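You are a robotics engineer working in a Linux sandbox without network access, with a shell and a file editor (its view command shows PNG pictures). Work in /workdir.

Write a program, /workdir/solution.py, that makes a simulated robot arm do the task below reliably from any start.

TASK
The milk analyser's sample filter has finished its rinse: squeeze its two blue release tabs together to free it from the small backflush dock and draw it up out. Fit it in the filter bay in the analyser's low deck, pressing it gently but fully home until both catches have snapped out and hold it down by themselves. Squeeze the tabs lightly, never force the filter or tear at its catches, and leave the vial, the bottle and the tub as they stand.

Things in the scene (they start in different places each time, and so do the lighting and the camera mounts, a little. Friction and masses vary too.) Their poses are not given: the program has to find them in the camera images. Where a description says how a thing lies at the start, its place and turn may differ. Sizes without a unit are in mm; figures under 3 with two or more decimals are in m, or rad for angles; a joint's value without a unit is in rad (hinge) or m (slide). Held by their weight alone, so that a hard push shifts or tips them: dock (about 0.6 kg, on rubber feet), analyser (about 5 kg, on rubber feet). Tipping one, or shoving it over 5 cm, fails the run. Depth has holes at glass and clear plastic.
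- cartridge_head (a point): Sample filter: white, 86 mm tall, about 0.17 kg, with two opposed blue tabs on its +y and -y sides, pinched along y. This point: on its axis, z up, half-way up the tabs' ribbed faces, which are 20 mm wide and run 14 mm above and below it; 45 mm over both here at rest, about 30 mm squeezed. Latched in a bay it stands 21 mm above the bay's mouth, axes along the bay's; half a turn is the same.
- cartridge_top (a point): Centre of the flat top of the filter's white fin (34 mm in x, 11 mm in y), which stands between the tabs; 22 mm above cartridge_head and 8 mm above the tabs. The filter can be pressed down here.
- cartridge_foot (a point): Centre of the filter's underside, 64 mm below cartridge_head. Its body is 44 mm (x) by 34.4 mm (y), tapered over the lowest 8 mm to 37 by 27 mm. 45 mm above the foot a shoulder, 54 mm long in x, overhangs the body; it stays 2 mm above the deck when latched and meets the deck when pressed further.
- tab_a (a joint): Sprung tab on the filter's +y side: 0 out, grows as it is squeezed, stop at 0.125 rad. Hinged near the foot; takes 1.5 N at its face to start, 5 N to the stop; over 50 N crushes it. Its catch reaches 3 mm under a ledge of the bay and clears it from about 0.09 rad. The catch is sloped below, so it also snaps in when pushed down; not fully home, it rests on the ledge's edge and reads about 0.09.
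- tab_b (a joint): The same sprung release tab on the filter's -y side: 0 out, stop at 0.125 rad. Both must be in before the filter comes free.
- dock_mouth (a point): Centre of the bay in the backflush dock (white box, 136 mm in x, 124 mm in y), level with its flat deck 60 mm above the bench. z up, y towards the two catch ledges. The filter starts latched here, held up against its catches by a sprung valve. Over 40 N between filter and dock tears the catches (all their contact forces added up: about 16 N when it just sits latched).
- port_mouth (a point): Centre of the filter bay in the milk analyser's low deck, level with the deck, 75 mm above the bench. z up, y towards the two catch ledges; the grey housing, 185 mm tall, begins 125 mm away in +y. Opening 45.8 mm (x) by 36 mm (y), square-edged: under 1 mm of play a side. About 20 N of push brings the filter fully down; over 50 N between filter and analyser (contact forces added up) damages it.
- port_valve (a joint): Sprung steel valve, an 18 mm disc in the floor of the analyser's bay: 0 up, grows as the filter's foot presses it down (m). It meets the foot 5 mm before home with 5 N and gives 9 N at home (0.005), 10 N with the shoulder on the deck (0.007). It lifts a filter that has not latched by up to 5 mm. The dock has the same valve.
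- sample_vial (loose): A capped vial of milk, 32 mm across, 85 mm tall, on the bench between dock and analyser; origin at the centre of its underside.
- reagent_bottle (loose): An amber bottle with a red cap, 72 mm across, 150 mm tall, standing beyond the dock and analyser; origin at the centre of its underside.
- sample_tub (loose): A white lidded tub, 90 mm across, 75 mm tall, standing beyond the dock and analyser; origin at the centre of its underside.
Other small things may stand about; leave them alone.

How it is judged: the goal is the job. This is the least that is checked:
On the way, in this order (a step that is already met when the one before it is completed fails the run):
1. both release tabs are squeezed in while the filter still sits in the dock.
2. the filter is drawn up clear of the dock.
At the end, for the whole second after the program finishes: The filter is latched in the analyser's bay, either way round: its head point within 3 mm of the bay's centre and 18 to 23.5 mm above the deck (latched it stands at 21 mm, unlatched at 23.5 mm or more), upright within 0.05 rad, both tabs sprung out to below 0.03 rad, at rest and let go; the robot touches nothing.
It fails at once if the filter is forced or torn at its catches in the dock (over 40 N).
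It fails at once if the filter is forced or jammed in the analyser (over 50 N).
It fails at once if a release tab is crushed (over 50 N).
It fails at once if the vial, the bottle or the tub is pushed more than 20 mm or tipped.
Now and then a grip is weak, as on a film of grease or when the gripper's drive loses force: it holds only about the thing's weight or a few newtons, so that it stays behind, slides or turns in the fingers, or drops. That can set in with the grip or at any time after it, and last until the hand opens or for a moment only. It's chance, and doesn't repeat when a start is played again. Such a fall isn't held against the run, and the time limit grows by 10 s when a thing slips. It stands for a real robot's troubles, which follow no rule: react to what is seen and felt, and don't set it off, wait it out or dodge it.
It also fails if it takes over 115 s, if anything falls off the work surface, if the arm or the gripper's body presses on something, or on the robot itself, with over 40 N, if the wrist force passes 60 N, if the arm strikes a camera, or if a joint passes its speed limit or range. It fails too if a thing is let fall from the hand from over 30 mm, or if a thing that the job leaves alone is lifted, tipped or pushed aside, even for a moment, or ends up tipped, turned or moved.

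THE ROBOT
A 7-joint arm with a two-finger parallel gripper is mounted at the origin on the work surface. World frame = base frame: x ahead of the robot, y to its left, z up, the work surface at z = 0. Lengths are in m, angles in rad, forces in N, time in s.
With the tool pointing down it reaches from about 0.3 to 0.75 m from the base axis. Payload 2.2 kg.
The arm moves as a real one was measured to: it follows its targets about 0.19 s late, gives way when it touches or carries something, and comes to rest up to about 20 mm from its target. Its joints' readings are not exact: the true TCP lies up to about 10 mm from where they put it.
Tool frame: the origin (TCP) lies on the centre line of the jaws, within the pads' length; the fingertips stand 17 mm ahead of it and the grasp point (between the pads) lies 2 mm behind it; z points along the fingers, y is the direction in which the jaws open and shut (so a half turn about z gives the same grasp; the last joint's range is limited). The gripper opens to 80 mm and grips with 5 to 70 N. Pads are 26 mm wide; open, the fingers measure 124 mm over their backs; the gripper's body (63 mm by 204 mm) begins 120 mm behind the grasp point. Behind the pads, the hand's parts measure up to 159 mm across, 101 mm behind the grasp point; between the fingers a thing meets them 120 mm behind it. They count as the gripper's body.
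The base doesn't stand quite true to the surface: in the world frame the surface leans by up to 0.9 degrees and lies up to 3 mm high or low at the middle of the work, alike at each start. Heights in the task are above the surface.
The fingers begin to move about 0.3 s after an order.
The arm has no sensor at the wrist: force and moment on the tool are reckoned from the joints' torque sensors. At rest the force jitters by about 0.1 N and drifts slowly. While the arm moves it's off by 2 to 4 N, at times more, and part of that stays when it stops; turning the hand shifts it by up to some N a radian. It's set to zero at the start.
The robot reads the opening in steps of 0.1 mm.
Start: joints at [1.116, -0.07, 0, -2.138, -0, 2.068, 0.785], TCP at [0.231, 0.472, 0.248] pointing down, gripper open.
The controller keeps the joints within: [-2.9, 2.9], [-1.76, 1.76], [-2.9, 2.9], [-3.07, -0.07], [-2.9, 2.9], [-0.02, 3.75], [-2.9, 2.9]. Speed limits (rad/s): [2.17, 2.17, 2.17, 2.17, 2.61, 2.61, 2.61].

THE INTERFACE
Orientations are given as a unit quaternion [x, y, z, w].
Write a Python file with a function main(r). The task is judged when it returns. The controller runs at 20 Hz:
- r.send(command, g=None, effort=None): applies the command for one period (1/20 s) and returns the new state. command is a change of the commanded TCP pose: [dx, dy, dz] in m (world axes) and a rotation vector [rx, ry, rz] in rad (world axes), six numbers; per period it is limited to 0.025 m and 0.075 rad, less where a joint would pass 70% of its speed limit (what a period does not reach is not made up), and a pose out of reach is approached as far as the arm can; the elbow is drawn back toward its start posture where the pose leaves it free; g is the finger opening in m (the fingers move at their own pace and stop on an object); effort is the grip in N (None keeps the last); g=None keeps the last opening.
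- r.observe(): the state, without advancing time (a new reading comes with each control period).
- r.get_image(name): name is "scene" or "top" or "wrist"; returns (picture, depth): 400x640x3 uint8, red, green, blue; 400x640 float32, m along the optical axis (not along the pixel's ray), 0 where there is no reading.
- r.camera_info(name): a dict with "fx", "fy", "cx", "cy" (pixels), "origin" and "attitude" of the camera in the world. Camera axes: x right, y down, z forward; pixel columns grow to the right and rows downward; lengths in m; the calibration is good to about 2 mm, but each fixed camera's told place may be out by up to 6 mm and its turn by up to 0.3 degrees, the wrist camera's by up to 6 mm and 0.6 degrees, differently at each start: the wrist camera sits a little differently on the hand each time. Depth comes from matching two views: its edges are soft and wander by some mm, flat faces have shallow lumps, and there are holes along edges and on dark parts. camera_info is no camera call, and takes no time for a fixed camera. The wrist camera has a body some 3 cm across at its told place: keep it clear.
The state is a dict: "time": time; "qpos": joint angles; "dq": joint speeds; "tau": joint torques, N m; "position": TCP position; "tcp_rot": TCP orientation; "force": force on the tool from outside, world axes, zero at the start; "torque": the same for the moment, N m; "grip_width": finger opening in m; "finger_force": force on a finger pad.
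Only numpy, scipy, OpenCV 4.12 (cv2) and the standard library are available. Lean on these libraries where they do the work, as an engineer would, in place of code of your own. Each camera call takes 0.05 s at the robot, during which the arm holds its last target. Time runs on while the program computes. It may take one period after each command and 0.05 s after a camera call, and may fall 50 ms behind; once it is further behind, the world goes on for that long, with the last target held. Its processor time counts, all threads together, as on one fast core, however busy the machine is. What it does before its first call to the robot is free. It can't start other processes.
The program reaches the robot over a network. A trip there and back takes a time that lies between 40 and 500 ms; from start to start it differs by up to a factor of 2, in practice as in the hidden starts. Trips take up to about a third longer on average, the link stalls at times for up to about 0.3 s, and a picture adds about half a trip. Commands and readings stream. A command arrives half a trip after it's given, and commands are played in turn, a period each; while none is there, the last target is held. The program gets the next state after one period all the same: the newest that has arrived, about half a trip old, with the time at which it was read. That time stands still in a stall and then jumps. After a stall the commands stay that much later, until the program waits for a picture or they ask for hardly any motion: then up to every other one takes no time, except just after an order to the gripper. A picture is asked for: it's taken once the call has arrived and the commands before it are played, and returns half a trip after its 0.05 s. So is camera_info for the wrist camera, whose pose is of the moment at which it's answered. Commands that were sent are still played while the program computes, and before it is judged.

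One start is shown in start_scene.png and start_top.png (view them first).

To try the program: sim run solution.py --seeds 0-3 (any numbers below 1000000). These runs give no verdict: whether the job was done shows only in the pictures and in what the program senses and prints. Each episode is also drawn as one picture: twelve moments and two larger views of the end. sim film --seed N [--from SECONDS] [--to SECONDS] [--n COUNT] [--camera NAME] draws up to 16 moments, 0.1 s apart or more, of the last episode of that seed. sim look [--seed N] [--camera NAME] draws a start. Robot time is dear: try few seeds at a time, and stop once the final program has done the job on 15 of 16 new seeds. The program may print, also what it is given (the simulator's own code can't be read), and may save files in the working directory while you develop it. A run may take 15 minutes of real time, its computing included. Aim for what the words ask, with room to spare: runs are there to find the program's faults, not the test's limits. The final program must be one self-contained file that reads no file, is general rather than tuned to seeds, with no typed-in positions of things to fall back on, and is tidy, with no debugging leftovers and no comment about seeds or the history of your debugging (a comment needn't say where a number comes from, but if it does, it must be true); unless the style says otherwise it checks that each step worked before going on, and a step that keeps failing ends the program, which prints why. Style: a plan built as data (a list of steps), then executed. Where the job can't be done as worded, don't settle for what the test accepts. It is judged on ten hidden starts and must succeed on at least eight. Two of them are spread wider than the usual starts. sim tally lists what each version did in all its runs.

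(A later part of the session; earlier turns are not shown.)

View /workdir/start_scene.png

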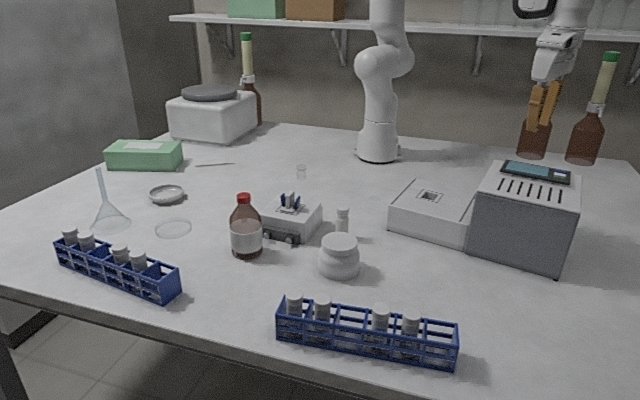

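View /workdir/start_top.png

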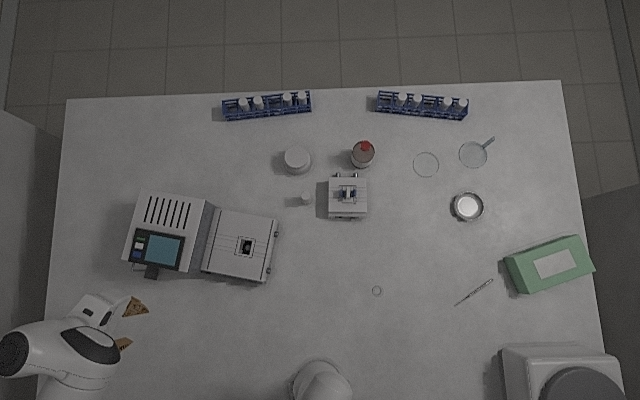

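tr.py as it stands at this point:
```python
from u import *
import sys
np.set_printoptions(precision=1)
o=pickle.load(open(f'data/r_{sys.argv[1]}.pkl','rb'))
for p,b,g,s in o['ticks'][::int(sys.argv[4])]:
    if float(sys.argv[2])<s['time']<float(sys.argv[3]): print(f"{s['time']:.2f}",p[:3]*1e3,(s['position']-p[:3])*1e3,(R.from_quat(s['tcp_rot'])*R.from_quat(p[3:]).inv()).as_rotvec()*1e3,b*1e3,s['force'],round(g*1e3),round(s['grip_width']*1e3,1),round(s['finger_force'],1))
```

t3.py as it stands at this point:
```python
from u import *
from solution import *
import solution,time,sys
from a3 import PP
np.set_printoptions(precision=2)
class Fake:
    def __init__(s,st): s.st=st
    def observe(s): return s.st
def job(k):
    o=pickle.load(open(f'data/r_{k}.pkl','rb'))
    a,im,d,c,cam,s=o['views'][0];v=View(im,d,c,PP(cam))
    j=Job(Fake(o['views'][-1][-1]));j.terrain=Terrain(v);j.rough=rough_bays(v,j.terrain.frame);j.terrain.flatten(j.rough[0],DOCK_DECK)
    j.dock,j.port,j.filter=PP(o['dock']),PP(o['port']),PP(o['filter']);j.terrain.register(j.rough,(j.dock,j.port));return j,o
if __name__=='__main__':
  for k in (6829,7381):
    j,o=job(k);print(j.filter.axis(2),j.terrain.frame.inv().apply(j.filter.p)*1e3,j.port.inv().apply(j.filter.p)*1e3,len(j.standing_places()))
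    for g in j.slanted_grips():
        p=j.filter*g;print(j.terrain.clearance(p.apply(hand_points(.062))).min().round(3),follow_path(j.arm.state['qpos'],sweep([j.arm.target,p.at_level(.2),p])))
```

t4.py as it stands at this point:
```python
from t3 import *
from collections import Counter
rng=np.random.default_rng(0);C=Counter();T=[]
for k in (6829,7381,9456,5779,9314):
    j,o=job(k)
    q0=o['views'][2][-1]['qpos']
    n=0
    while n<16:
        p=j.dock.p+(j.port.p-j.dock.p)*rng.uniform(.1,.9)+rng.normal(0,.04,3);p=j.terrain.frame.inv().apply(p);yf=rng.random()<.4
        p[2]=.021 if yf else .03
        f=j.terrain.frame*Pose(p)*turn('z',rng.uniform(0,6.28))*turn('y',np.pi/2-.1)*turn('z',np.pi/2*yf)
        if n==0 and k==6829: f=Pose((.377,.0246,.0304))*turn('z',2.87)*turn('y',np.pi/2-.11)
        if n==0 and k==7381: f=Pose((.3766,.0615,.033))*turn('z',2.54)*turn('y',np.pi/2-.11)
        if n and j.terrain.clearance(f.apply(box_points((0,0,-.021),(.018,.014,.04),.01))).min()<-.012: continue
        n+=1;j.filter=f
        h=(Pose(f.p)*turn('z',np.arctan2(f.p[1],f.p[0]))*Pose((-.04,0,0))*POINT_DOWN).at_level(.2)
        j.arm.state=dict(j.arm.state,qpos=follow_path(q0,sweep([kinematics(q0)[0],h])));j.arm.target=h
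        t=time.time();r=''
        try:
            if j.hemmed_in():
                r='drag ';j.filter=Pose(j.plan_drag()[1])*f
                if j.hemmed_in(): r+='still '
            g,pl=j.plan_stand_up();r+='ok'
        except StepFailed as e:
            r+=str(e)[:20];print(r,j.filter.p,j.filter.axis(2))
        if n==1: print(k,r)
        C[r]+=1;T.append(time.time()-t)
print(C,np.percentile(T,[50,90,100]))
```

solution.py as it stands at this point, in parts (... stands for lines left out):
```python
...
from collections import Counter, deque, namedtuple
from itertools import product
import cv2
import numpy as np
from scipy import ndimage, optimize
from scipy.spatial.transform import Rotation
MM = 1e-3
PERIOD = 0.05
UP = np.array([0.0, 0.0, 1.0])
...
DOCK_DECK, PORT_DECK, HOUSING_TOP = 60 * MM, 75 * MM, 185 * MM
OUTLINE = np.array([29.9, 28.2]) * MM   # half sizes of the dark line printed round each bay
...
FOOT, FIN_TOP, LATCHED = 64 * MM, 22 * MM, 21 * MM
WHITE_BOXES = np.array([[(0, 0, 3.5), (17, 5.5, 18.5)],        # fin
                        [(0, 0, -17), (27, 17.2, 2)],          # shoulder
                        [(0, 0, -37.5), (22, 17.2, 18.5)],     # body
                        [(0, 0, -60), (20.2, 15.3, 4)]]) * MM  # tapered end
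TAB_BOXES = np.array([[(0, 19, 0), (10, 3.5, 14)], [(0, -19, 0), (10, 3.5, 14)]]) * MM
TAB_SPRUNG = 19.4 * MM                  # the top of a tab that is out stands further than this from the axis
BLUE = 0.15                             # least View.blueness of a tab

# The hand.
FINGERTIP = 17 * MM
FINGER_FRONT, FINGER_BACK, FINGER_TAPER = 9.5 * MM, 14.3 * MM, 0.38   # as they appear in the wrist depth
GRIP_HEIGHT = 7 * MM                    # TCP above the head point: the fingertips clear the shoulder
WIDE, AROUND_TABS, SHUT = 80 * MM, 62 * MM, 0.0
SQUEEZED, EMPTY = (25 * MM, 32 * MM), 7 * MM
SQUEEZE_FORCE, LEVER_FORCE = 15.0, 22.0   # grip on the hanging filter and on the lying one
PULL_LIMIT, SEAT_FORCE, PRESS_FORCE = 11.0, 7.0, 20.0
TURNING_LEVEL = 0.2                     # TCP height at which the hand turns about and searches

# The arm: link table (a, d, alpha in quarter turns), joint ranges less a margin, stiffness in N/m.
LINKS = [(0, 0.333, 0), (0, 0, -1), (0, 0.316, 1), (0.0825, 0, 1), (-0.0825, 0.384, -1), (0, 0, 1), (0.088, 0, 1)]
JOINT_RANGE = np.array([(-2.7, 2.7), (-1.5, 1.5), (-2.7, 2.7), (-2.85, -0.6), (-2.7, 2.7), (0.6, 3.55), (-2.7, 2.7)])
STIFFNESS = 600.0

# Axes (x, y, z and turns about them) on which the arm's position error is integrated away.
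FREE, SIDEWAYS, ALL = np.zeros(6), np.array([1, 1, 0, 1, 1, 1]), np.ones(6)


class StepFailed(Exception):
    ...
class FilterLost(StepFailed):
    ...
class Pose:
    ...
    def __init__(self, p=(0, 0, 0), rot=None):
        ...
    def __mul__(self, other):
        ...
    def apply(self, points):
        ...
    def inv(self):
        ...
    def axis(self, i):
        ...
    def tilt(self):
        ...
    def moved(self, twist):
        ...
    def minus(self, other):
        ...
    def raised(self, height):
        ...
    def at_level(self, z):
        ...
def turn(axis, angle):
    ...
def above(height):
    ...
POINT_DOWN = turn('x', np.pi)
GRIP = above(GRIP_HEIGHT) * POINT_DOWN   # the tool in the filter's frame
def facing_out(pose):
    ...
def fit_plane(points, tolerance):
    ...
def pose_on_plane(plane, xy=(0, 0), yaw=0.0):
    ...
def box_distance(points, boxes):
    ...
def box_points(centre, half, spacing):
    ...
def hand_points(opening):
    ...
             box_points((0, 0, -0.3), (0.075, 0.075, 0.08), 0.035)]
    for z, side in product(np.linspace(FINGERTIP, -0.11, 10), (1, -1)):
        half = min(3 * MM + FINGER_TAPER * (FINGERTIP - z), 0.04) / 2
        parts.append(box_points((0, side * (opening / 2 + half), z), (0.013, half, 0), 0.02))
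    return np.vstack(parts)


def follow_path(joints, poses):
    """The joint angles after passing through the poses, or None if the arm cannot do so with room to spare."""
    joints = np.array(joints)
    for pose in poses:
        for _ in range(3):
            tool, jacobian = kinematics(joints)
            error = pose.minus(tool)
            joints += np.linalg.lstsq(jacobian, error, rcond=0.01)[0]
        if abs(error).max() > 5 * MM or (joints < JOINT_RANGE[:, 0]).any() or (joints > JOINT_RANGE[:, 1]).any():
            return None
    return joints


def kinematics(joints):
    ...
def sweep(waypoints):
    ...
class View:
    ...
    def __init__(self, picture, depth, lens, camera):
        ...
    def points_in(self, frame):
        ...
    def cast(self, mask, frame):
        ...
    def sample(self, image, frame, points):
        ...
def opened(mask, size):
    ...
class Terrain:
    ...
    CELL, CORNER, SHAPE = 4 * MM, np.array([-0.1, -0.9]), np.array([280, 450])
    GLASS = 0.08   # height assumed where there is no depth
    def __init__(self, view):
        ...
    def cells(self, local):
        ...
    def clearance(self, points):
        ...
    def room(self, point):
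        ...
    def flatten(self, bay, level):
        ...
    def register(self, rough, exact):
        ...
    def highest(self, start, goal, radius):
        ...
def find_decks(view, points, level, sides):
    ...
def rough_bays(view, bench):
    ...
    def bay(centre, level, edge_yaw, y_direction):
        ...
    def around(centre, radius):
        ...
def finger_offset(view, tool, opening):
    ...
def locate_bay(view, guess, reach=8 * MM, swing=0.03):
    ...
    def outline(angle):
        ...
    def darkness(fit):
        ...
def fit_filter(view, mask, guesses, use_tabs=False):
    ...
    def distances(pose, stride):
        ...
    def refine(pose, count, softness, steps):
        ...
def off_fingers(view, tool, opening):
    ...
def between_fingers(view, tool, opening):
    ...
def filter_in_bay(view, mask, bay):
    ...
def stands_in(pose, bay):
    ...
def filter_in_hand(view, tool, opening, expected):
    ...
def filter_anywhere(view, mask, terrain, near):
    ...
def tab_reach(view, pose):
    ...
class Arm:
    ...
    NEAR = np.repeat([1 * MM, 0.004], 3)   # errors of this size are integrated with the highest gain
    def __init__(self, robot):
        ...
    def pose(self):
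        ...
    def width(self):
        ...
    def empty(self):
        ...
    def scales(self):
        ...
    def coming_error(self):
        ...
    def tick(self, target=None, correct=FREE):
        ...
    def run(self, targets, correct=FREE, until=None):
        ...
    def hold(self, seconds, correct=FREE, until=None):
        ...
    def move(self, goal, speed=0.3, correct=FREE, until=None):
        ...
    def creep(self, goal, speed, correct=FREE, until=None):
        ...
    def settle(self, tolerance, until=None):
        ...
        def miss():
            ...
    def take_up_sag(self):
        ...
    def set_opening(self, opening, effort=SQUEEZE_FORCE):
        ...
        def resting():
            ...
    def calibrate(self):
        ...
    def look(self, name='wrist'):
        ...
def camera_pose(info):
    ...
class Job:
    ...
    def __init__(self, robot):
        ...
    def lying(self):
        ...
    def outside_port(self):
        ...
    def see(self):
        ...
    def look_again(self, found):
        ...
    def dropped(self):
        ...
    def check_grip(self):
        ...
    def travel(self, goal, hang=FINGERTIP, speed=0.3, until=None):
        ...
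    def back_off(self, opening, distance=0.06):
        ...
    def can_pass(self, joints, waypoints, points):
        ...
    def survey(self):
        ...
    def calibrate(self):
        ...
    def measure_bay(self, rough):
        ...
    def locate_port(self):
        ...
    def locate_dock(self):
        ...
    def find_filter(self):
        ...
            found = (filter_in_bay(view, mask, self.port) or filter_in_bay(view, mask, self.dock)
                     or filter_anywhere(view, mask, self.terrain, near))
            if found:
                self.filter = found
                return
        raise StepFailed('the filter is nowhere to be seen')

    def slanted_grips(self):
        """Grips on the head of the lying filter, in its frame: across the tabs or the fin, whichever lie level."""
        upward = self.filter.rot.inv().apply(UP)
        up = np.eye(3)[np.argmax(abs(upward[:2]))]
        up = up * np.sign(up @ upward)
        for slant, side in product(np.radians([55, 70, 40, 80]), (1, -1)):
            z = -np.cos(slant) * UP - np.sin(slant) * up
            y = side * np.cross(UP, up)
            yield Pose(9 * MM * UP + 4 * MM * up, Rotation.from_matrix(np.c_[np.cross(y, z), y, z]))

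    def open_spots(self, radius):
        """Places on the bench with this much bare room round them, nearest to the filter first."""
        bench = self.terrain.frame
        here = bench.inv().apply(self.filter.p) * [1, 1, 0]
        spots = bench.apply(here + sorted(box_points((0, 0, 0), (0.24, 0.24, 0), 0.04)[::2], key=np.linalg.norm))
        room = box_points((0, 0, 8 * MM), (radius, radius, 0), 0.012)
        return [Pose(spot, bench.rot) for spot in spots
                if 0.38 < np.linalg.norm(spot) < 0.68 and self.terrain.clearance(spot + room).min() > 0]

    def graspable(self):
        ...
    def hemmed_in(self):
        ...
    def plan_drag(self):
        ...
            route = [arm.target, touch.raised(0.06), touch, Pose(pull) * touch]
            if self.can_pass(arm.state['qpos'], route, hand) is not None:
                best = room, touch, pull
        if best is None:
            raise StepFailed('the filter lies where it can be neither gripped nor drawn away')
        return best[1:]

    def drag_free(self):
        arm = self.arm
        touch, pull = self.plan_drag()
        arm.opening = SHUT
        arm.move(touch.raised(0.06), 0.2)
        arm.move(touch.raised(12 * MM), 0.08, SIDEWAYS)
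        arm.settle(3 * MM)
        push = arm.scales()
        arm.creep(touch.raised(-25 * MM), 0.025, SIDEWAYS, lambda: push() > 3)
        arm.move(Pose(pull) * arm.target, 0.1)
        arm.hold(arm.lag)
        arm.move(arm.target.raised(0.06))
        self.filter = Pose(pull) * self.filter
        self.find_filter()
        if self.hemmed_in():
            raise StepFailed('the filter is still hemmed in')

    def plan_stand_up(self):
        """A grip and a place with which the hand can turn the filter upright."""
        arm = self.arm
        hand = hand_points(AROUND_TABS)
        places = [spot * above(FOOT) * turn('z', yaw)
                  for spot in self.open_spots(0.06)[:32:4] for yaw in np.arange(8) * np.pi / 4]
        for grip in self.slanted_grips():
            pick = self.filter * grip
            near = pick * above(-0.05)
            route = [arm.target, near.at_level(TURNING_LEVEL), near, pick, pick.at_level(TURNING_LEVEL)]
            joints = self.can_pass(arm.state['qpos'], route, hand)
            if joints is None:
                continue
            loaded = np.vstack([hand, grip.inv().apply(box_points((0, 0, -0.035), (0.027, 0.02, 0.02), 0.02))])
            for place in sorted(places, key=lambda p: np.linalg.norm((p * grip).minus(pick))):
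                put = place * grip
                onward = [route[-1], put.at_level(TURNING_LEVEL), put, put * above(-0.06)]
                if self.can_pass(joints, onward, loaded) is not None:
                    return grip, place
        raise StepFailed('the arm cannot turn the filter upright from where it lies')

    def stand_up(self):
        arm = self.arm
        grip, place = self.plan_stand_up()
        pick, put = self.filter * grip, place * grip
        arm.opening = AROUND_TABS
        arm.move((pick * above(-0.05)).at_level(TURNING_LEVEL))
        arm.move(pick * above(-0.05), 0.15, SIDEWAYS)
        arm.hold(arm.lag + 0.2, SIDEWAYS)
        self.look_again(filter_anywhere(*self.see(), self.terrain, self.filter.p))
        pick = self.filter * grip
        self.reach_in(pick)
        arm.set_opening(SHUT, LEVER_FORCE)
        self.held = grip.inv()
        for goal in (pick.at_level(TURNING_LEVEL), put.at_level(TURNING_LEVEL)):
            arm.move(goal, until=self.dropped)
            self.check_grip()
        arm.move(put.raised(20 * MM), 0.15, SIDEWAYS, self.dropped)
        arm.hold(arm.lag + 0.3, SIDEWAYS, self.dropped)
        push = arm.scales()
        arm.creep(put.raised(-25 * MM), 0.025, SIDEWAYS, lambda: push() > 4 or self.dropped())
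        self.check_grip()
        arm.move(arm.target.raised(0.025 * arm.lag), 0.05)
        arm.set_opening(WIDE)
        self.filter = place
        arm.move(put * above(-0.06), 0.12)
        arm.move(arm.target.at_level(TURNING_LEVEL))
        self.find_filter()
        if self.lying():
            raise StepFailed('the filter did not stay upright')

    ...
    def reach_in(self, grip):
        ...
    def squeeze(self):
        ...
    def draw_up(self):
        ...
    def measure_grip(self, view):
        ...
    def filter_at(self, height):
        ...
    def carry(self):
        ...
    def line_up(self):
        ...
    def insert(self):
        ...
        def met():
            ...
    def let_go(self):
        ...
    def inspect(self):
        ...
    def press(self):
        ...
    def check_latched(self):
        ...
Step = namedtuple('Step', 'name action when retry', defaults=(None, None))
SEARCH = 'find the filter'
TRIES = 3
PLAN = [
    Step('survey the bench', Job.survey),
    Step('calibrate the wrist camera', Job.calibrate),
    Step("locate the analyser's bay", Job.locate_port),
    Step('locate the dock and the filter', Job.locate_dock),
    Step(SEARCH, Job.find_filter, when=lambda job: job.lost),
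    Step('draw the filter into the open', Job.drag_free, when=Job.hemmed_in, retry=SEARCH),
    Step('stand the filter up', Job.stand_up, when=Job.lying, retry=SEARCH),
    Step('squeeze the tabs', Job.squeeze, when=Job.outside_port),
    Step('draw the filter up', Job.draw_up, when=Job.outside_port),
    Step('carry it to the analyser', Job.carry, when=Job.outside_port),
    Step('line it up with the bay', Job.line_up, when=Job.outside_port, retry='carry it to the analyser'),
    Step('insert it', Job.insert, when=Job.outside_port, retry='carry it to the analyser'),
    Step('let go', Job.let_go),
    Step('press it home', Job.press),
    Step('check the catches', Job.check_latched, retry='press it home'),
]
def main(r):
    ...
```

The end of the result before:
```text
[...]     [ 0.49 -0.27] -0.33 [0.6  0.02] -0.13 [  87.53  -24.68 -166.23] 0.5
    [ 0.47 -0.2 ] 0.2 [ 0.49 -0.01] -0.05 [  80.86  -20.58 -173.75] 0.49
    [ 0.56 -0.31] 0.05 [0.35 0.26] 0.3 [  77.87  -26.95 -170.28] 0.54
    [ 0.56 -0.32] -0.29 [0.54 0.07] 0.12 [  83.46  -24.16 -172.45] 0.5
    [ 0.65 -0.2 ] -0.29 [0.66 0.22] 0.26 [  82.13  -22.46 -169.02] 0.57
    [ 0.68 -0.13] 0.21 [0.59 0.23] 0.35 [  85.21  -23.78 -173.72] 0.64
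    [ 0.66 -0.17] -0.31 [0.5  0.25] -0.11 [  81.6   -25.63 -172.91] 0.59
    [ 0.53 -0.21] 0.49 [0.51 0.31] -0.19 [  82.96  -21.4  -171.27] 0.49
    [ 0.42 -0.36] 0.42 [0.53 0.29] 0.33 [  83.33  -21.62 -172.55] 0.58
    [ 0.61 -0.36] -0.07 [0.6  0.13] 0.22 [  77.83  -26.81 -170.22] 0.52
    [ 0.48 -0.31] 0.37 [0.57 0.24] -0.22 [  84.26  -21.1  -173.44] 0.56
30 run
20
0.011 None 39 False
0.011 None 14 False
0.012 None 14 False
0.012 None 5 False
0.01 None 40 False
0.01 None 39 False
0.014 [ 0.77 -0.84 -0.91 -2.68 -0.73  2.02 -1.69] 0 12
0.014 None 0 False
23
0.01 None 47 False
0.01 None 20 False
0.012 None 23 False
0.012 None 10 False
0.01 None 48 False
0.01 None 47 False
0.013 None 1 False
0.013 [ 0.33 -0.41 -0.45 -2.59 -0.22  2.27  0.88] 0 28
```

```bash
cd /workdir; python3 - <<'E'
s=open('/workdir/solution.py').read()
def rep(a,b):
    global s
    assert s.count(a)==1,a
    s=s.replace(a,b)
def between(a,b,new):
    global s
    i=s.index(a); j=s.index(b,i); s=s[:i]+new+s[j:]
rep("9.5 * MM, 14.3 * MM, 0.38","11 * MM, 15 * MM, 0.38")
rep("(-2.85, -0.6)","(-2.9, -0.6)")
between("    def slanted_grips","    def drag_free",'''    def open_spots(self, near):
        """Places on bare bench within easy reach, nearest to the point first."""
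        bench = self.terrain.frame
        here = bench.inv().apply(near) * [1, 1, 0]
        spots = bench.apply(here + sorted(box_points((0, 0, 0), (0.24, 0.24, 0), 0.04)[::2], key=np.linalg.norm))
        return [Pose(spot, bench.rot) for spot in spots
                if 0.38 < np.linalg.norm(spot) < 0.68 and self.terrain.room(spot) > 0.07]

    def plan_stand_up(self, lying):
        """A grip and a place with which the hand can turn the filter upright from this pose, or None."""
        arm = self.arm
        hand = hand_points(AROUND_TABS)
        places = [spot * above(FOOT) * turn('z', yaw)
                  for spot in self.open_spots(lying.p)[:24:3] for yaw in np.arange(8) * np.pi / 4]
        for grip in slanted_grips(lying):
            pick = lying * grip
            near = pick * above(-0.05)
            route = [arm.target, near.at_level(TURNING_LEVEL), near, pick, pick.at_level(TURNING_LEVEL)]
            joints = self.can_pass(arm.state['qpos'], route, hand)
            if joints is None:
                continue
            loaded = np.vstack([hand, grip.inv().apply(box_points((0, 0, -0.035), (0.027, 0.02, 0.02), 0.02))])
            for place in sorted(places, key=lambda p: np.linalg.norm((p * grip).minus(pick))):
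                put = place * grip
                onward = [route[-1], put.at_level(TURNING_LEVEL), put, put * above(-0.06)]
                if self.can_pass(joints, onward, loaded) is not None:
                    return grip, place
        return None

    def hemmed_in(self):
        return self.lying() and self.plan_stand_up(self.filter) is None

    def plan_drag(self):
        """The pose in which the shut fingers touch the top of the lying filter, and the pull that frees it."""
        arm, terrain = self.arm, self.terrain
        middle = self.filter * above(-0.035)
        contact = Pose(middle.p).at_level(middle.apply(box_points((0, 0, 0), (0.022, 0.017, 0), 0.05))[:, 2].max())
        bulk = self.filter.apply(box_points((0, 0, -0.021), (0.022, 0.02, 0.043), 0.012))
        pulls = [length * np.array([np.cos(heading), np.sin(heading), 0])
                 for heading, length in product(np.arange(16) * np.pi / 8, (0.07, 0.12))]
        for pull in sorted(pulls, key=lambda p: -terrain.room(middle.p + p) - terrain.room(self.filter.p + p)):
            overlaps = [np.mean(terrain.clearance(bulk + t * pull) < -12 * MM) for t in np.linspace(0, 1, 8)]
            if overlaps[-1] > 0 or (np.diff(overlaps) > 0).any():
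                continue
            leaning = contact * turn('z', np.arctan2(pull[1], pull[0])) * turn('y', 0.25)
            touch = facing_out(leaning * turn('z', np.pi / 2) * above(FINGERTIP) * POINT_DOWN)
            route = [arm.target, touch.raised(0.06), touch, Pose(pull) * touch]
            if (self.can_pass(arm.state['qpos'], route, hand_points(SHUT)) is not None
                    and self.plan_stand_up(Pose(pull) * self.filter)):
                return touch, pull
        raise StepFailed('the filter lies where it can be neither gripped nor drawn away')

''')
between("    def plan_stand_up(self):","    def stand_up","")
rep("""        grip, place = self.plan_stand_up()
""","""        plan = self.plan_stand_up(self.filter)
        if plan is None:
            raise StepFailed('the arm cannot turn the filter upright from where it lies')
        grip, place = plan
""")
rep('''def follow_path(''','''def slanted_grips(lying):
    """Grips on the head of the lying filter, in its frame: across the tabs or the fin, whichever lie level."""
    upward = lying.rot.inv().apply(UP)
    up = np.eye(3)[np.argmax(abs(upward[:2]))]
    up = up * np.sign(up @ upward)
    for slant, side in product(np.radians([55, 70, 40]), (1, -1)):
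        z = -np.cos(slant) * UP - np.sin(slant) * up
        y = side * np.cross(UP, up)
        yield Pose(9 * MM * UP + 4 * MM * up, Rotation.from_matrix(np.c_[np.cross(y, z), y, z]))


def follow_path(''')
rep("(0.24, 0.24, 0), 0.04)","(0.24, 0.24, 0), 0.04)")
open('/workdir/solution.py','w').write(s)
s=open('t4.py').read()
s=s.replace("g,pl=j.plan_stand_up();r+='ok'","r+='ok' if j.plan_stand_up(j.filter) else 'no'")
open('t4.py','w').write(s)
E
python3 t4.py; sed -i 's/^FRAC=.*/FRAC=lambda j: .39/' drop.py; cat solution.py harness.py drop.py > devdrop.py; sim run devdrop.py --seeds 6-7 | grep -v -E "survey|calibrate|locate the"
```

```text
6829 drag ok
7381 drag ok
drag the filter lies wher [0.45 0.06 0.03] [-1.   -0.05  0.08]
9456 drag ok
drag the filter lies wher [ 0.38 -0.06  0.02] [-0.9   0.42  0.09]
drag the filter lies wher [ 0.4  -0.05  0.02] [-0.87  0.49  0.1 ]
drag the filter lies wher [ 0.43 -0.03  0.03] [0.66 0.74 0.11]
5779 ok
9314 drag ok
Counter({'ok': 50, 'drag ok': 26, 'drag the filter lies wher': 4}) [0.33 0.69 1.17]
seed 6: ran (102.84 s, 2.04 s of it while the program computed)
  peaks (forces smoothed over 0.04 s; joint_speed as a share of its limit): {'wrist_N': 22.12, 'joint_speed': 0.41}
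  printed:
          # off [ 0.   1.6 -3.7] lag 0.603
      8.9 s  squeeze the tabs
     15.2 s  draw the filter up
          # held True [-0.8  0.  -1.8 -0.1  0.2 -0.4] 27.141
     18.6 s  carry it to the analyser
          # drop at 0.393
      failed: the filter slipped from the fingers
     22.0 s  find the filter
          # found [372.4  18.5  28.1] [-99.3  -3.1  11. ]
     24.0 s  draw the filter into the open
          # found [423.3 -81.2  28.9] [-99.4  -1.   11. ]
     34.2 s  stand the filter up
          # found [407.1 -96.2  63.9] [ -1.   -1.3 100. ]
     64.0 s  squeeze the tabs
     72.2 s  draw the filter up
          # held True [-1.  -0.2 -0.8 -7.6  2.5 18.4] 27.25
     75.6 s  carry it to the analyser
     79.5 s  line it up with the bay
          # held True [-1.1  0.  -0.8 -8.4 -0.7  8.2] 27.25
     82.3 s  insert it
     85.9 s  let go
     87.8 s  press it home
      pressed with 21 N
     99.9 s  check the catches
      latched: head 21.1 mm above the deck, tabs at 21.2 and 20.8 mm
    Done.
    key 6829
seed 7: ran (98.52 s, 2.32 s of it while the program computed)
  peaks (forces smoothed over 0.04 s; joint_speed as a share of its limit): {'wrist_N': 22.8, 'joint_speed': 0.68}
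  printed:
          # off [ 0.5 -2.1 -2.1] lag 0.49
      8.4 s  squeeze the tabs
     16.2 s  draw the filter up
          # held True [ -1.3  -0.5   0.9   9.8  -2.5 -23.5] 27.468
     19.3 s  carry it to the analyser
          # drop at 0.391
      failed: the filter slipped from the fingers
     22.6 s  find the filter
          # found [387.3  18.1  29.5] [-99.4   1.   10.8]
     24.3 s  draw the filter into the open
          # found [426.  -60.   24.9] [ 1.  99.1 13.6]
     35.5 s  stand the filter up
          # found [ 255.3 -296.4   60.3] [ -0.   -1.2 100. ]
     59.0 s  squeeze the tabs
     67.5 s  draw the filter up
          # held True [ 0.3 -0.6 -1.9 -4.1  3.8 -0.5] 27.141
     70.7 s  carry it to the analyser
     76.7 s  line it up with the bay
          # held True [ 0.2 -0.6 -2.  -5.1  2.3  2.9] 27.141
     79.1 s  insert it
     82.5 s  let go
     84.4 s  press it home
      pressed with 21 N
     96.0 s  check the catches
      latched: head 21.0 mm above the deck, tabs at 21.0 and 20.7 mm
    Done.
    key 7381
seed 6 drawn, picture: /workdir/pics/film_54_6.png
seed 7 drawn, picture: /workdir/pics/film_54_7.png
2 run
```

View /workdir/pics/film_54_7.png

```bash
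cd /workdir; python3 tr.py 7381 27 34 6; cat > t6.py <<'E'
from t3 import *
for k in (6829,7381,9456,5779,9314,5849,9980,640,3391,9296):
    o=pickle.load(open(f'data/r_{k}.pkl','rb'));out=[]
    for a,im,d,c,cam,s in o['views'][1:4]:
        if s['grip_width']>.07:
            tool=Pose(s['position'],R.from_quat(s['tcp_rot']))
            m=Pose(o['views'][1][-1]['position'],R.from_quat(o['views'][1][-1]['tcp_rot'])).inv()*PP(o['views'][1][4])
            out.append(finger_offset(View(im,d,c,tool*m),tool,s['grip_width'])*1e3)
    print(k,*out)
E
python3 t6.py
```

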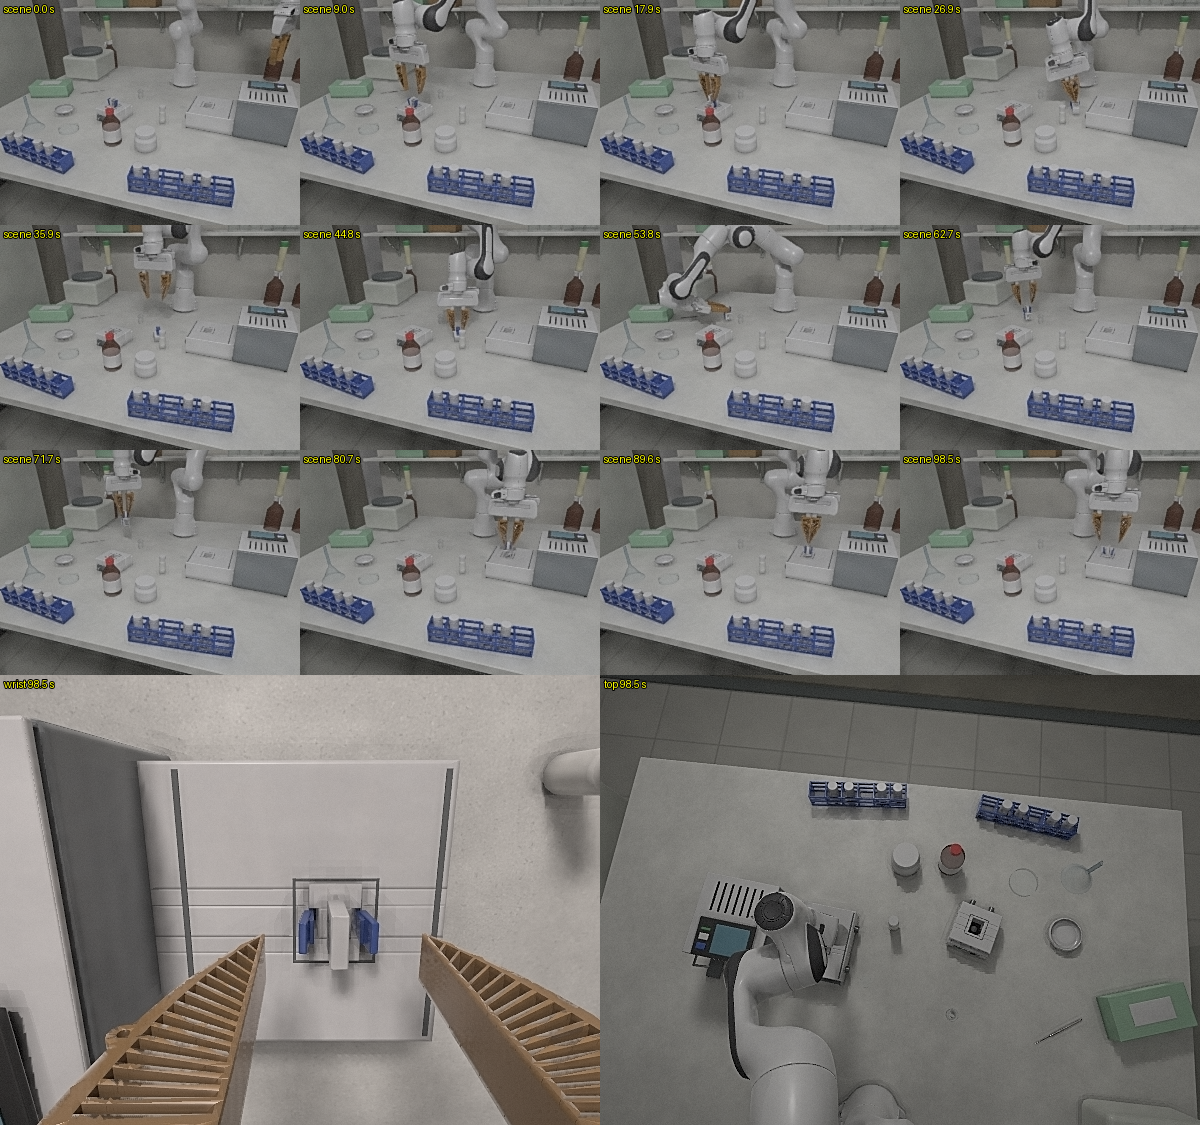

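```text
27.12 [421.9  25.2  76.3] [ 4.1 -1.8 -0.2] [-2.5  6.   6.2] [  4.7  -2.2  -1.2   7.  -16.7  -0.3] [-0.2 -1.5  0.8] 0 0.4 0.0
27.43 [421.9  25.2  76.3] [ 3.7 -2.1 -0.9] [-1.4  5.4  1.7] [  2.7  -1.3  -1.    7.5 -19.8  -0.3] [ 0.2 -1.8  0.1] 0 0.4 0.0
27.70 [421.9  25.2  76.3] [ 2.4 -2.  -2.4] [-0.5  4.7  0. ] [  2.3  -0.1  -0.    7.5 -22.5  -0.3] [ 0.5 -2.2  0.3] 0 0.4 0.0
28.02 [421.9  25.2  76.3] [ 1.5 -0.8 -3.7] [-0.7  3.9  0.6] [  2.3   0.3   1.5   7.7 -24.6  -0.4] [ 0.9 -2.7  0.9] 0 0.4 0.0
28.33 [421.9  25.2  76.3] [ 1.8  0.1 -3.1] [-0.4  1.8  2. ] [  1.8   0.3   3.2   8.  -24.8  -1.2] [ 0.9 -2.   0.7] 0 0.4 0.0
28.63 [421.9  25.2  75.1] [ 2.2  0.1 -0.2] [-0.  -1.8  1.6] [  0.7   0.2   3.4   8.  -24.8  -2.6] [ 0.4 -0.9 -0.1] 0 0.4 0.0
28.92 [421.9  25.2  67.7] [ 1.6 -0.   8.2] [ 0.3 -3.5  1. ] [ -0.3   0.2   3.4   7.9 -22.8  -2.6] [ 0.1 -0.9 -0.9] 0 0.4 0.0
29.19 [421.9  25.2  60.3] [-0.6  0.3 14. ] [ 1.1 -1.8 -1.5] [ -0.3   0.1   3.4   7.5 -21.6  -2.4] [ 1.  -0.9 -0.2] 0 0.4 0.0
29.52 [421.9  25.2  52.9] [-3.3  0.9 17.7] [ 2.  -4.6 -2.8] [  0.8  -0.3   3.4   6.4 -20.1  -0.9] [ 0.9 -0.9  0.6] 0 0.4 0.0
29.82 [421.9  25.2  45.5] [-3.6  0.8 18.7] [ 1.6 -5.7 -2.4] [  2.6  -0.9   3.4   5.1 -16.7   0.9] [ 0.2 -1.4  0.8] 0 0.4 0.0
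30.12 [422.8  23.1  41.8] [-4.4  2.8 18.8] [ 2.6 -5.8 -1.8] [  3.5  -1.    3.4   5.1 -15.3   1. ] [-2.2 -0.9  8.1] 0 0.4 3.3
30.43 [429.1   7.9  41.8] [-10.7  17.8  18.4] [ 5.5 -6.3 -1.4] [  3.5  -1.    3.4   5.1 -15.3   1. ] [-2.7 -1.3 11.2] 0 0.4 4.9
30.73 [439.2 -16.5  41.8] [-18.3  39.   18.6] [  7.  -10.1  -1.3] [  3.5  -1.    3.4   5.1 -15.3   1. ] [-3.5  2.3  8.9] 0 0.4 4.6
31.02 [450.6 -43.9  41.8] [-18.1  50.6  18.7] [  7.9 -24.4  -6.9] [  3.5  -1.    3.4   5.1 -15.3   1. ] [-2.9  1.5 10.2] 0 0.4 4.9
31.30 [460.7 -68.3  41.8] [-15.3  53.2  19. ] [ 11.8 -35.8 -14.3] [  3.5  -1.    3.4   5.1 -15.3   1. ] [-2.4  2.5 10.9] 0 0.4 4.8
31.63 [466.9 -83.4  41.8] [-9.5 36.5 20.7] [ 13.2 -37.8 -17.8] [  3.5  -1.    3.4   5.1 -15.3   1. ] [-1.8 -0.8  6.2] 0 0.4 2.5
31.92 [467.8 -85.6  41.8] [-3.8 12.   8. ] [  4.4 -30.4 -18.5] [  3.5  -1.    3.4   5.1 -15.3   1. ] [-0.7 -3.2  0.3] 0 0.4 0.0
32.23 [467.8 -85.6  41.8] [2.  2.5 2.1] [  0.3 -28.  -17.8] [  3.5  -1.    3.4   5.1 -15.3   1. ] [-0.4 -0.6  0.6] 0 0.4 0.0
32.52 [467.8 -85.6  75.8] [  2.7   1.8 -31.6] [ -0.7 -29.2 -15.7] [  3.5  -1.    3.4   5.1 -15.3   1. ] [-1.1 -0.3 -0.1] 0 0.4 0.0
32.79 [467.8 -85.6 103. ] [  3.3   1.5 -56.4] [  1.4 -25.6  -8.4] [  3.5  -1.    3.4   5.1 -15.3   1. ] [-0.3 -1.1 -1.4] 80 0.4 0.0
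33.12 [467.8 -85.6 146. ] [  8.5   0.4 -58.7] [  9.6 -28.2   4.1] [  3.5  -1.    3.4   5.1 -15.3   1. ] [ 0.6 -1.7 -0.2] 80 0.4 0.0
33.42 [467.8 -85.6 195.2] [  6.8   1.3 -81.1] [ 11.5 -29.1   5.2] [  3.5  -1.    3.4   5.1 -15.3   1. ] [ 0.1 -1.6 -1.7] 80 3.8 0.0
33.73 [460.8 -85.5 200. ] [ 15.7   1.7 -34.6] [ 38.8 -26.3  63.7] [  3.5  -1.    3.4   5.1 -15.3   1. ] [ 0.3 -2.1 -0.9] 80 32.8 0.0
6829 [ 0.01  1.62 -3.66] [-0.04  1.65 -2.66] [-0.04  1.67 -3.33]
7381 [ 0.52 -2.09 -2.05] [ 0.55 -2.11 -1.21] [ 0.51 -2.09 -3.01]
9456 [-1.13 -2.49 -4.44] [-1.11 -2.51 -1.71] [-1.11 -2.47 -0.88]
5779 [-3.09 -4.08  1.35] [-3.14 -4.1   3.35] [-3.13 -4.16  2.87]
9314 [ 0.39  1.86 -1.35] [ 0.41  1.87 -0.78] [ 0.41  1.9  -0.82]
5849 [-4.48  1.49  2.33] [-4.48  1.4   2.05] [-4.5   1.48  2.9 ]
9980 [4.67 0.86 1.23] [4.67 0.82 3.  ] [4.67 0.85 1.21]
640 [ 1.7  -0.14  2.37] [ 1.74 -0.21  6.21] [ 1.73 -0.14  4.68]
3391 [ 0.85 -0.28 -3.91] [ 0.83 -0.28 -3.13] [ 0.84 -0.23 -2.52]
9296 [-4.29  0.45  0.24] [-4.28  0.45  0.05] [-4.26  0.45  0.03]
```

```bash
cd /workdir; awk 'length>120{print FILENAME": "FNR}' solution.py; python3 -m pyflakes solution.py 2>&1 | head; sed -n '/^class Job/,$p' solution.py
```

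```text
solution.py: 434
class Job:
    """What is known about the scene, and the steps. Each step checks its own result."""

    def __init__(self, robot):
        self.arm = Arm(robot)
        self.terrain = self.rough = self.dock = self.port = None
        self.filter = None   # its last known pose in the world
        self.held = None     # its pose in the tool frame while gripped
        self.load = None     # tells the upward force on the hand, counted from before the grip
        self.lost = False

    # -- conditions and helpers

    def lying(self):
        return self.filter.tilt() > 0.6

    def outside_port(self):
        return not stands_in(self.filter, self.port)

    def see(self):
        """A wrist picture and the mask of all in it but the hand."""
        view = self.arm.look()
        return view, off_fingers(view, self.arm.pose, self.arm.width)

    def look_again(self, found):
        """Take over a closer measurement of the filter, keeping which way round it is counted."""
        if found is None:
            raise FilterLost('the filter is not under the hand')
        self.filter = min(found, found * turn('z', np.pi), key=lambda f: np.linalg.norm(f.minus(self.filter)))

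    def dropped(self):
        """Whether the grip is lost; till then, keeps track of where the filter is."""
        if not self.arm.empty():
            self.filter = self.arm.pose * self.held
        return self.arm.empty()

    def check_grip(self):
        if self.dropped():
            raise FilterLost('the filter slipped from the fingers')

    def travel(self, goal, hang=FINGERTIP, speed=0.3, until=None):
        """Up, across and down to the goal, with what hangs below the TCP clear of everything on the way."""
        arm = self.arm
        start = arm.target
        level = max(self.terrain.highest(start.p, goal.p, 0.06) + hang + 25 * MM, start.p[2], goal.p[2])
        if level > start.p[2] + 1 * MM and arm.move(start.at_level(level), until=until):
            return
        if not arm.move(goal.at_level(level), speed, until=until):
            arm.move(goal, 0.15, SIDEWAYS, until)

    def back_off(self, opening, distance=0.06):
        """Open the fingers and draw them back along their own axis."""
        self.arm.set_opening(opening)
        self.arm.move(self.arm.target * above(-distance), 0.12)

    def can_pass(self, joints, waypoints, points):
        """The joint angles after these moves, or None if they are out of reach or `points` would hit something."""
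        poses = list(sweep(waypoints))
        if any(self.terrain.clearance(pose.apply(points)).min() < 0 for pose in reversed(poses)):
            return None
        return follow_path(joints, poses)

    # -- getting to know the scene

    def survey(self):
        view = self.arm.look('top')
        self.terrain = Terrain(view)
        self.rough = rough_bays(view, self.terrain.frame)
        self.terrain.flatten(self.rough[0], DOCK_DECK)

    def calibrate(self):
        self.arm.calibrate()

    def measure_bay(self, rough):
        self.travel(rough * above(0.095) * POINT_DOWN)
        self.arm.hold(self.arm.lag, SIDEWAYS)
        view, mask = self.see()
        return locate_bay(view, rough, 35 * MM, 0.15), view, mask

    def locate_port(self):
        self.port, _, _ = self.measure_bay(self.rough[1])

    def locate_dock(self):
        self.dock, view, mask = self.measure_bay(self.rough[0])
        self.filter = filter_in_bay(view, mask, self.dock)
        if self.filter is None:
            raise StepFailed('the dock shows no filter')
        self.terrain.register(self.rough, (self.dock, self.port))

    # -- getting the filter back after a slip

    def find_filter(self):
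        self.arm.opening = WIDE
        for near in (self.filter.p, (self.dock.p + self.port.p) / 2, self.port.p, self.dock.p):
            outward = Pose(near) * turn('z', np.arctan2(near[1], near[0]))
            self.travel((outward * Pose((-0.04, 0, 0)) * POINT_DOWN).at_level(TURNING_LEVEL))
            self.arm.hold(self.arm.lag)
            view, mask = self.see()
            found = (filter_in_bay(view, mask, self.port) or filter_in_bay(view, mask, self.dock)
                     or filter_anywhere(view, mask, self.terrain, near))
            if found:
                self.filter = found
                return
        raise StepFailed('the filter is nowhere to be seen')

    def open_spots(self, near):
        """Places on bare bench within easy reach, nearest to the point first."""
        bench = self.terrain.frame
        here = bench.inv().apply(near) * [1, 1, 0]
        spots = bench.apply(here + sorted(box_points((0, 0, 0), (0.24, 0.24, 0), 0.04)[::2], key=np.linalg.norm))
        return [Pose(spot, bench.rot) for spot in spots
                if 0.38 < np.linalg.norm(spot) < 0.68 and self.terrain.room(spot) > 0.07]

    def plan_stand_up(self, lying):
        """A grip and a place with which the hand can turn the filter upright from this pose, or None."""
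        arm = self.arm
        hand = hand_points(AROUND_TABS)
        places = [spot * above(FOOT) * turn('z', yaw)
                  for spot in self.open_spots(lying.p)[:24:3] for yaw in np.arange(8) * np.pi / 4]
        for grip in slanted_grips(lying):
            pick = lying * grip
            near = pick * above(-0.05)
            route = [arm.target, near.at_level(TURNING_LEVEL), near, pick, pick.at_level(TURNING_LEVEL)]
            joints = self.can_pass(arm.state['qpos'], route, hand)
            if joints is None:
                continue
            loaded = np.vstack([hand, grip.inv().apply(box_points((0, 0, -0.035), (0.027, 0.02, 0.02), 0.02))])
            for place in sorted(places, key=lambda p: np.linalg.norm((p * grip).minus(pick))):
                put = place * grip
                onward = [route[-1], put.at_level(TURNING_LEVEL), put, put * above(-0.06)]
                if self.can_pass(joints, onward, loaded) is not None:
                    return grip, place
        return None

    def hemmed_in(self):
        return self.lying() and self.plan_stand_up(self.filter) is None

    def plan_drag(self):
        """The pose in which the shut fingers touch the top of the lying filter, and the pull that frees it."""
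        arm, terrain = self.arm, self.terrain
        middle = self.filter * above(-0.035)
        contact = Pose(middle.p).at_level(middle.apply(box_points((0, 0, 0), (0.022, 0.017, 0), 0.05))[:, 2].max())
        bulk = self.filter.apply(box_points((0, 0, -0.021), (0.022, 0.02, 0.043), 0.012))
        pulls = [length * np.array([np.cos(heading), np.sin(heading), 0])
                 for heading, length in product(np.arange(16) * np.pi / 8, (0.07, 0.12))]
        for pull in sorted(pulls, key=lambda p: -terrain.room(middle.p + p) - terrain.room(self.filter.p + p)):
            overlaps = [np.mean(terrain.clearance(bulk + t * pull) < -12 * MM) for t in np.linspace(0, 1, 8)]
            if overlaps[-1] > 0 or (np.diff(overlaps) > 0).any():
                continue
            leaning = contact * turn('z', np.arctan2(pull[1], pull[0])) * turn('y', 0.25)
            touch = facing_out(leaning * turn('z', np.pi / 2) * above(FINGERTIP) * POINT_DOWN)
            route = [arm.target, touch.raised(0.06), touch, Pose(pull) * touch]
            if (self.can_pass(arm.state['qpos'], route, hand_points(SHUT)) is not None
                    and self.plan_stand_up(Pose(pull) * self.filter)):
                return touch, pull
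        raise StepFailed('the filter lies where it can be neither gripped nor drawn away')

    def drag_free(self):
        arm = self.arm
        touch, pull = self.plan_drag()
        arm.opening = SHUT
        arm.move(touch.raised(0.06), 0.2)
        arm.move(touch.raised(12 * MM), 0.08, SIDEWAYS)
        arm.settle(3 * MM)
        push = arm.scales()
        arm.creep(touch.raised(-25 * MM), 0.025, SIDEWAYS, lambda: push() > 3)
        arm.move(Pose(pull) * arm.target, 0.1)
        arm.hold(arm.lag)
        arm.move(arm.target.raised(0.06))
        self.filter = Pose(pull) * self.filter
        self.find_filter()
        if self.hemmed_in():
            raise StepFailed('the filter is still hemmed in')

    def stand_up(self):
        arm = self.arm
        plan = self.plan_stand_up(self.filter)
        if plan is None:
            raise StepFailed('the arm cannot turn the filter upright from where it lies')
        grip, place = plan
        pick, put = self.filter * grip, place * grip
        arm.opening = AROUND_TABS
        arm.move((pick * above(-0.05)).at_level(TURNING_LEVEL))
        arm.move(pick * above(-0.05), 0.15, SIDEWAYS)
        arm.hold(arm.lag + 0.2, SIDEWAYS)
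        self.look_again(filter_anywhere(*self.see(), self.terrain, self.filter.p))
        pick = self.filter * grip
        self.reach_in(pick)
        arm.set_opening(SHUT, LEVER_FORCE)
        self.held = grip.inv()
        for goal in (pick.at_level(TURNING_LEVEL), put.at_level(TURNING_LEVEL)):
            arm.move(goal, until=self.dropped)
            self.check_grip()
        arm.move(put.raised(20 * MM), 0.15, SIDEWAYS, self.dropped)
        arm.hold(arm.lag + 0.3, SIDEWAYS, self.dropped)
        push = arm.scales()
        arm.creep(put.raised(-25 * MM), 0.025, SIDEWAYS, lambda: push() > 4 or self.dropped())
        self.check_grip()
        arm.move(arm.target.raised(0.025 * arm.lag), 0.05)
        arm.set_opening(WIDE)
        self.filter = place
        arm.move(put * above(-0.06), 0.12)
        arm.move(arm.target.at_level(TURNING_LEVEL))
        self.find_filter()
        if self.lying():
            raise StepFailed('the filter did not stay upright')

    # -- taking the filter

    def reach_in(self, grip):
        arm = self.arm
        arm.take_up_sag()
        push = arm.scales()
        if not arm.move(grip, 0.035, SIDEWAYS, lambda: push() > 8):
            arm.settle(1.5 * MM, lambda: push() > 8)
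        if push() > 7:
            arm.move(grip * above(-0.06), 0.1)
            raise StepFailed('the fingers met something on the way in')

    def squeeze(self):
        arm = self.arm
        arm.opening = AROUND_TABS
        self.filter = facing_out(self.filter)
        if self.terrain.clearance((self.filter * GRIP).apply(hand_points(AROUND_TABS))).min() < 0:
            raise StepFailed('there is no room for the fingers round the filter')
        hover = self.filter * above(42 * MM) * GRIP
        if np.linalg.norm(hover.minus(arm.target)[:2]) > 0.04:
            self.travel(hover.raised(0.03))
        arm.move(hover, 0.05, SIDEWAYS)
        arm.hold(arm.lag + 0.2, SIDEWAYS)
        view, mask = self.see()
        if stands_in(self.filter, self.dock):
            self.dock = locate_bay(view, self.dock)
            found = filter_in_bay(view, mask, self.dock)
            found = found and self.dock * Pose(self.dock.inv().apply(found.p))
        else:
            found = filter_anywhere(view, mask, self.terrain, self.filter.p)
        self.look_again(found)
        self.reach_in(self.filter * GRIP)
        self.load = arm.scales()
        arm.set_opening(SHUT)
        if not arm.hold(1.0, until=lambda: SQUEEZED[0] < arm.width < SQUEEZED[1]):
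            width = arm.width
            self.back_off(AROUND_TABS)
            raise StepFailed(f'the tabs did not go in: the fingers stopped at {width / MM:.0f} mm')
        self.held = GRIP.inv()

    def draw_up(self):
        arm = self.arm
        if arm.creep(arm.target * above(-0.07), 0.03, until=lambda: self.load() < -PULL_LIMIT):
            arm.move(arm.target.at_level(arm.pose.p[2]), 0.1)
            self.back_off(AROUND_TABS)
            raise FilterLost('the filter is stuck')
        arm.hold(arm.lag)
        self.check_grip()
        self.measure_grip(arm.look())

    def measure_grip(self, view):
        """Update how the filter sits in the fingers; returns whether that could be measured."""
        arm = self.arm
        if not between_fingers(view, arm.pose, arm.width):
            raise FilterLost('there is nothing between the fingers')
        found = filter_in_hand(view, arm.pose, arm.width, arm.pose * self.held)
        if found:
            self.held = arm.pose.inv() * found
        return found is not None

    # -- fitting it

    def filter_at(self, height):
        """The tool pose that holds the filter on the port's axis, its head this far above the deck."""
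        return self.port * above(height) * self.held.inv()

    def carry(self):
        hang = FOOT + np.linalg.norm(self.held.p)
        self.travel(self.filter_at(FOOT + 50 * MM), hang, 0.25, self.dropped)
        self.check_grip()
        self.arm.move(self.filter_at(FOOT + 30 * MM), 0.03, SIDEWAYS, self.dropped)
        self.arm.hold(self.arm.lag + 0.2, SIDEWAYS, self.dropped)
        self.check_grip()

    def line_up(self):
        arm = self.arm
        view = arm.look()
        self.check_grip()
        if not self.measure_grip(view):
            raise StepFailed('the wrist camera does not show the filter in the fingers')
        self.port = locate_bay(view, self.port)
        arm.take_up_sag()
        arm.creep(self.filter_at(FOOT + 6 * MM), 0.015, SIDEWAYS, self.dropped)
        arm.settle(1.5 * MM, self.dropped)
        self.check_grip()

    def insert(self):
        arm = self.arm
        push = arm.scales()

        def met():
            return self.dropped() or push() > SEAT_FORCE

        if not arm.creep(self.filter_at(FOOT - 12 * MM), 0.02, SIDEWAYS, met):
            arm.creep(self.filter_at(LATCHED - 8 * MM), 0.025, FREE, met)
        arm.hold(arm.lag)
        self.check_grip()
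        view, mask = self.see()
        found = filter_in_bay(view, mask, self.port)
        if found is None:
            arm.move(self.filter_at(FOOT + 30 * MM), 0.05)
            arm.hold(arm.lag)
            self.check_grip()
            raise StepFailed('the filter did not go into the bay')
        self.filter = found

    def let_go(self):
        arm = self.arm
        if arm.opening == SHUT:
            arm.set_opening(AROUND_TABS)
            arm.move(arm.target.raised(0.05), 0.12)
        if arm.width < 50 * MM:
            raise StepFailed('the fingers did not open')

    def inspect(self):
        """From above the analyser's bay, measure the bay and the filter in it."""
        arm = self.arm
        over = self.port * above(0.09) * POINT_DOWN
        if np.linalg.norm(over.minus(arm.target)[:2]) > 0.04:
            self.travel(over)
        arm.move(over, 0.12)
        arm.hold(arm.lag)
        view, mask = self.see()
        self.port = locate_bay(view, self.port)
        found = filter_in_bay(view, mask, self.port)
        if found is None:
            raise FilterLost("the filter is not in the analyser's bay")
        self.filter = found
        return view

    def press(self):
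        arm = self.arm
        self.inspect()
        touch = self.port * Pose(self.port.inv().apply(self.filter.p)) * above(FIN_TOP + FINGERTIP) * POINT_DOWN
        arm.set_opening(SHUT)
        arm.move(touch * above(-14 * MM), 0.05)
        arm.creep(touch * above(-5 * MM), 0.012, SIDEWAYS)
        arm.settle(1.5 * MM)
        push = arm.scales()
        deepest = self.port * above(LATCHED + FIN_TOP + FINGERTIP - 1.5 * PRESS_FORCE / STIFFNESS) * POINT_DOWN
        arm.creep(deepest, 0.02, SIDEWAYS / 2, lambda: push() > PRESS_FORCE - 0.02 * STIFFNESS * arm.lag)
        arm.hold(arm.lag + 0.2)
        extra = np.clip((PRESS_FORCE - push()) / STIFFNESS, 0, 10 * MM)
        arm.creep(arm.target * above(extra), 0.015, until=lambda: push() > PRESS_FORCE)
        arm.hold(arm.lag)
        print(f'  pressed with {push():.0f} N')
        arm.move(self.port * above(0.09) * POINT_DOWN, 0.1)
        arm.hold(arm.lag / 2)
        arm.set_opening(WIDE)

    def check_latched(self):
        view = self.inspect()
        height = self.port.inv().apply(self.filter.p)[2]
        tabs = tab_reach(view, self.filter)
        report = f'head {height / MM:.1f} mm above the deck, tabs at {tabs[0] / MM:.1f} and {tabs[1] / MM:.1f} mm'
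        if abs(height - LATCHED) > 1.5 * MM or min(tabs) < TAB_SPRUNG:
            raise StepFailed('not latched: ' + report)
        print('  latched: ' + report)


# A step runs if its `when` holds (always, if None). If its check fails the plan goes back to the step
# named by `retry` (the same one, if None), or to SEARCH if the filter was lost.
Step = namedtuple('Step', 'name action when retry', defaults=(None, None))
SEARCH = 'find the filter'
TRIES = 3

PLAN = [
    Step('survey the bench', Job.survey),
    Step('calibrate the wrist camera', Job.calibrate),
    Step("locate the analyser's bay", Job.locate_port),
    Step('locate the dock and the filter', Job.locate_dock),
    Step(SEARCH, Job.find_filter, when=lambda job: job.lost),
    Step('draw the filter into the open', Job.drag_free, when=Job.hemmed_in, retry=SEARCH),
    Step('stand the filter up', Job.stand_up, when=Job.lying, retry=SEARCH),
    Step('squeeze the tabs', Job.squeeze, when=Job.outside_port),
    Step('draw the filter up', Job.draw_up, when=Job.outside_port),
    Step('carry it to the analyser', Job.carry, when=Job.outside_port),
    Step('line it up with the bay', Job.line_up, when=Job.outside_port, retry='carry it to the analyser'),
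    Step('insert it', Job.insert, when=Job.outside_port, retry='carry it to the analyser'),
    Step('let go', Job.let_go),
    Step('press it home', Job.press),
    Step('check the catches', Job.check_latched, retry='press it home'),
]


def main(r):
    job = Job(r)
    names = [step.name for step in PLAN]
    failures = Counter()
    index = 0
    while index < len(PLAN):
        step = PLAN[index]
        index += 1
        if step.when and not step.when(job):
            continue
        print(f"{job.arm.state['time']:5.1f} s  {step.name}")
        try:
            step.action(job)
        except StepFailed as failure:
            print(f'  failed: {failure}')
            failures[step.name] += 1
            if failures[step.name] == TRIES:
                print(f'Giving up: "{step.name}" failed {TRIES} times, the last time because {failure}.')
                return
            resume = SEARCH if isinstance(failure, FilterLost) else step.retry or step.name
            job.lost = resume == SEARCH
            index = names.index(resume)
    print('Done.')
```

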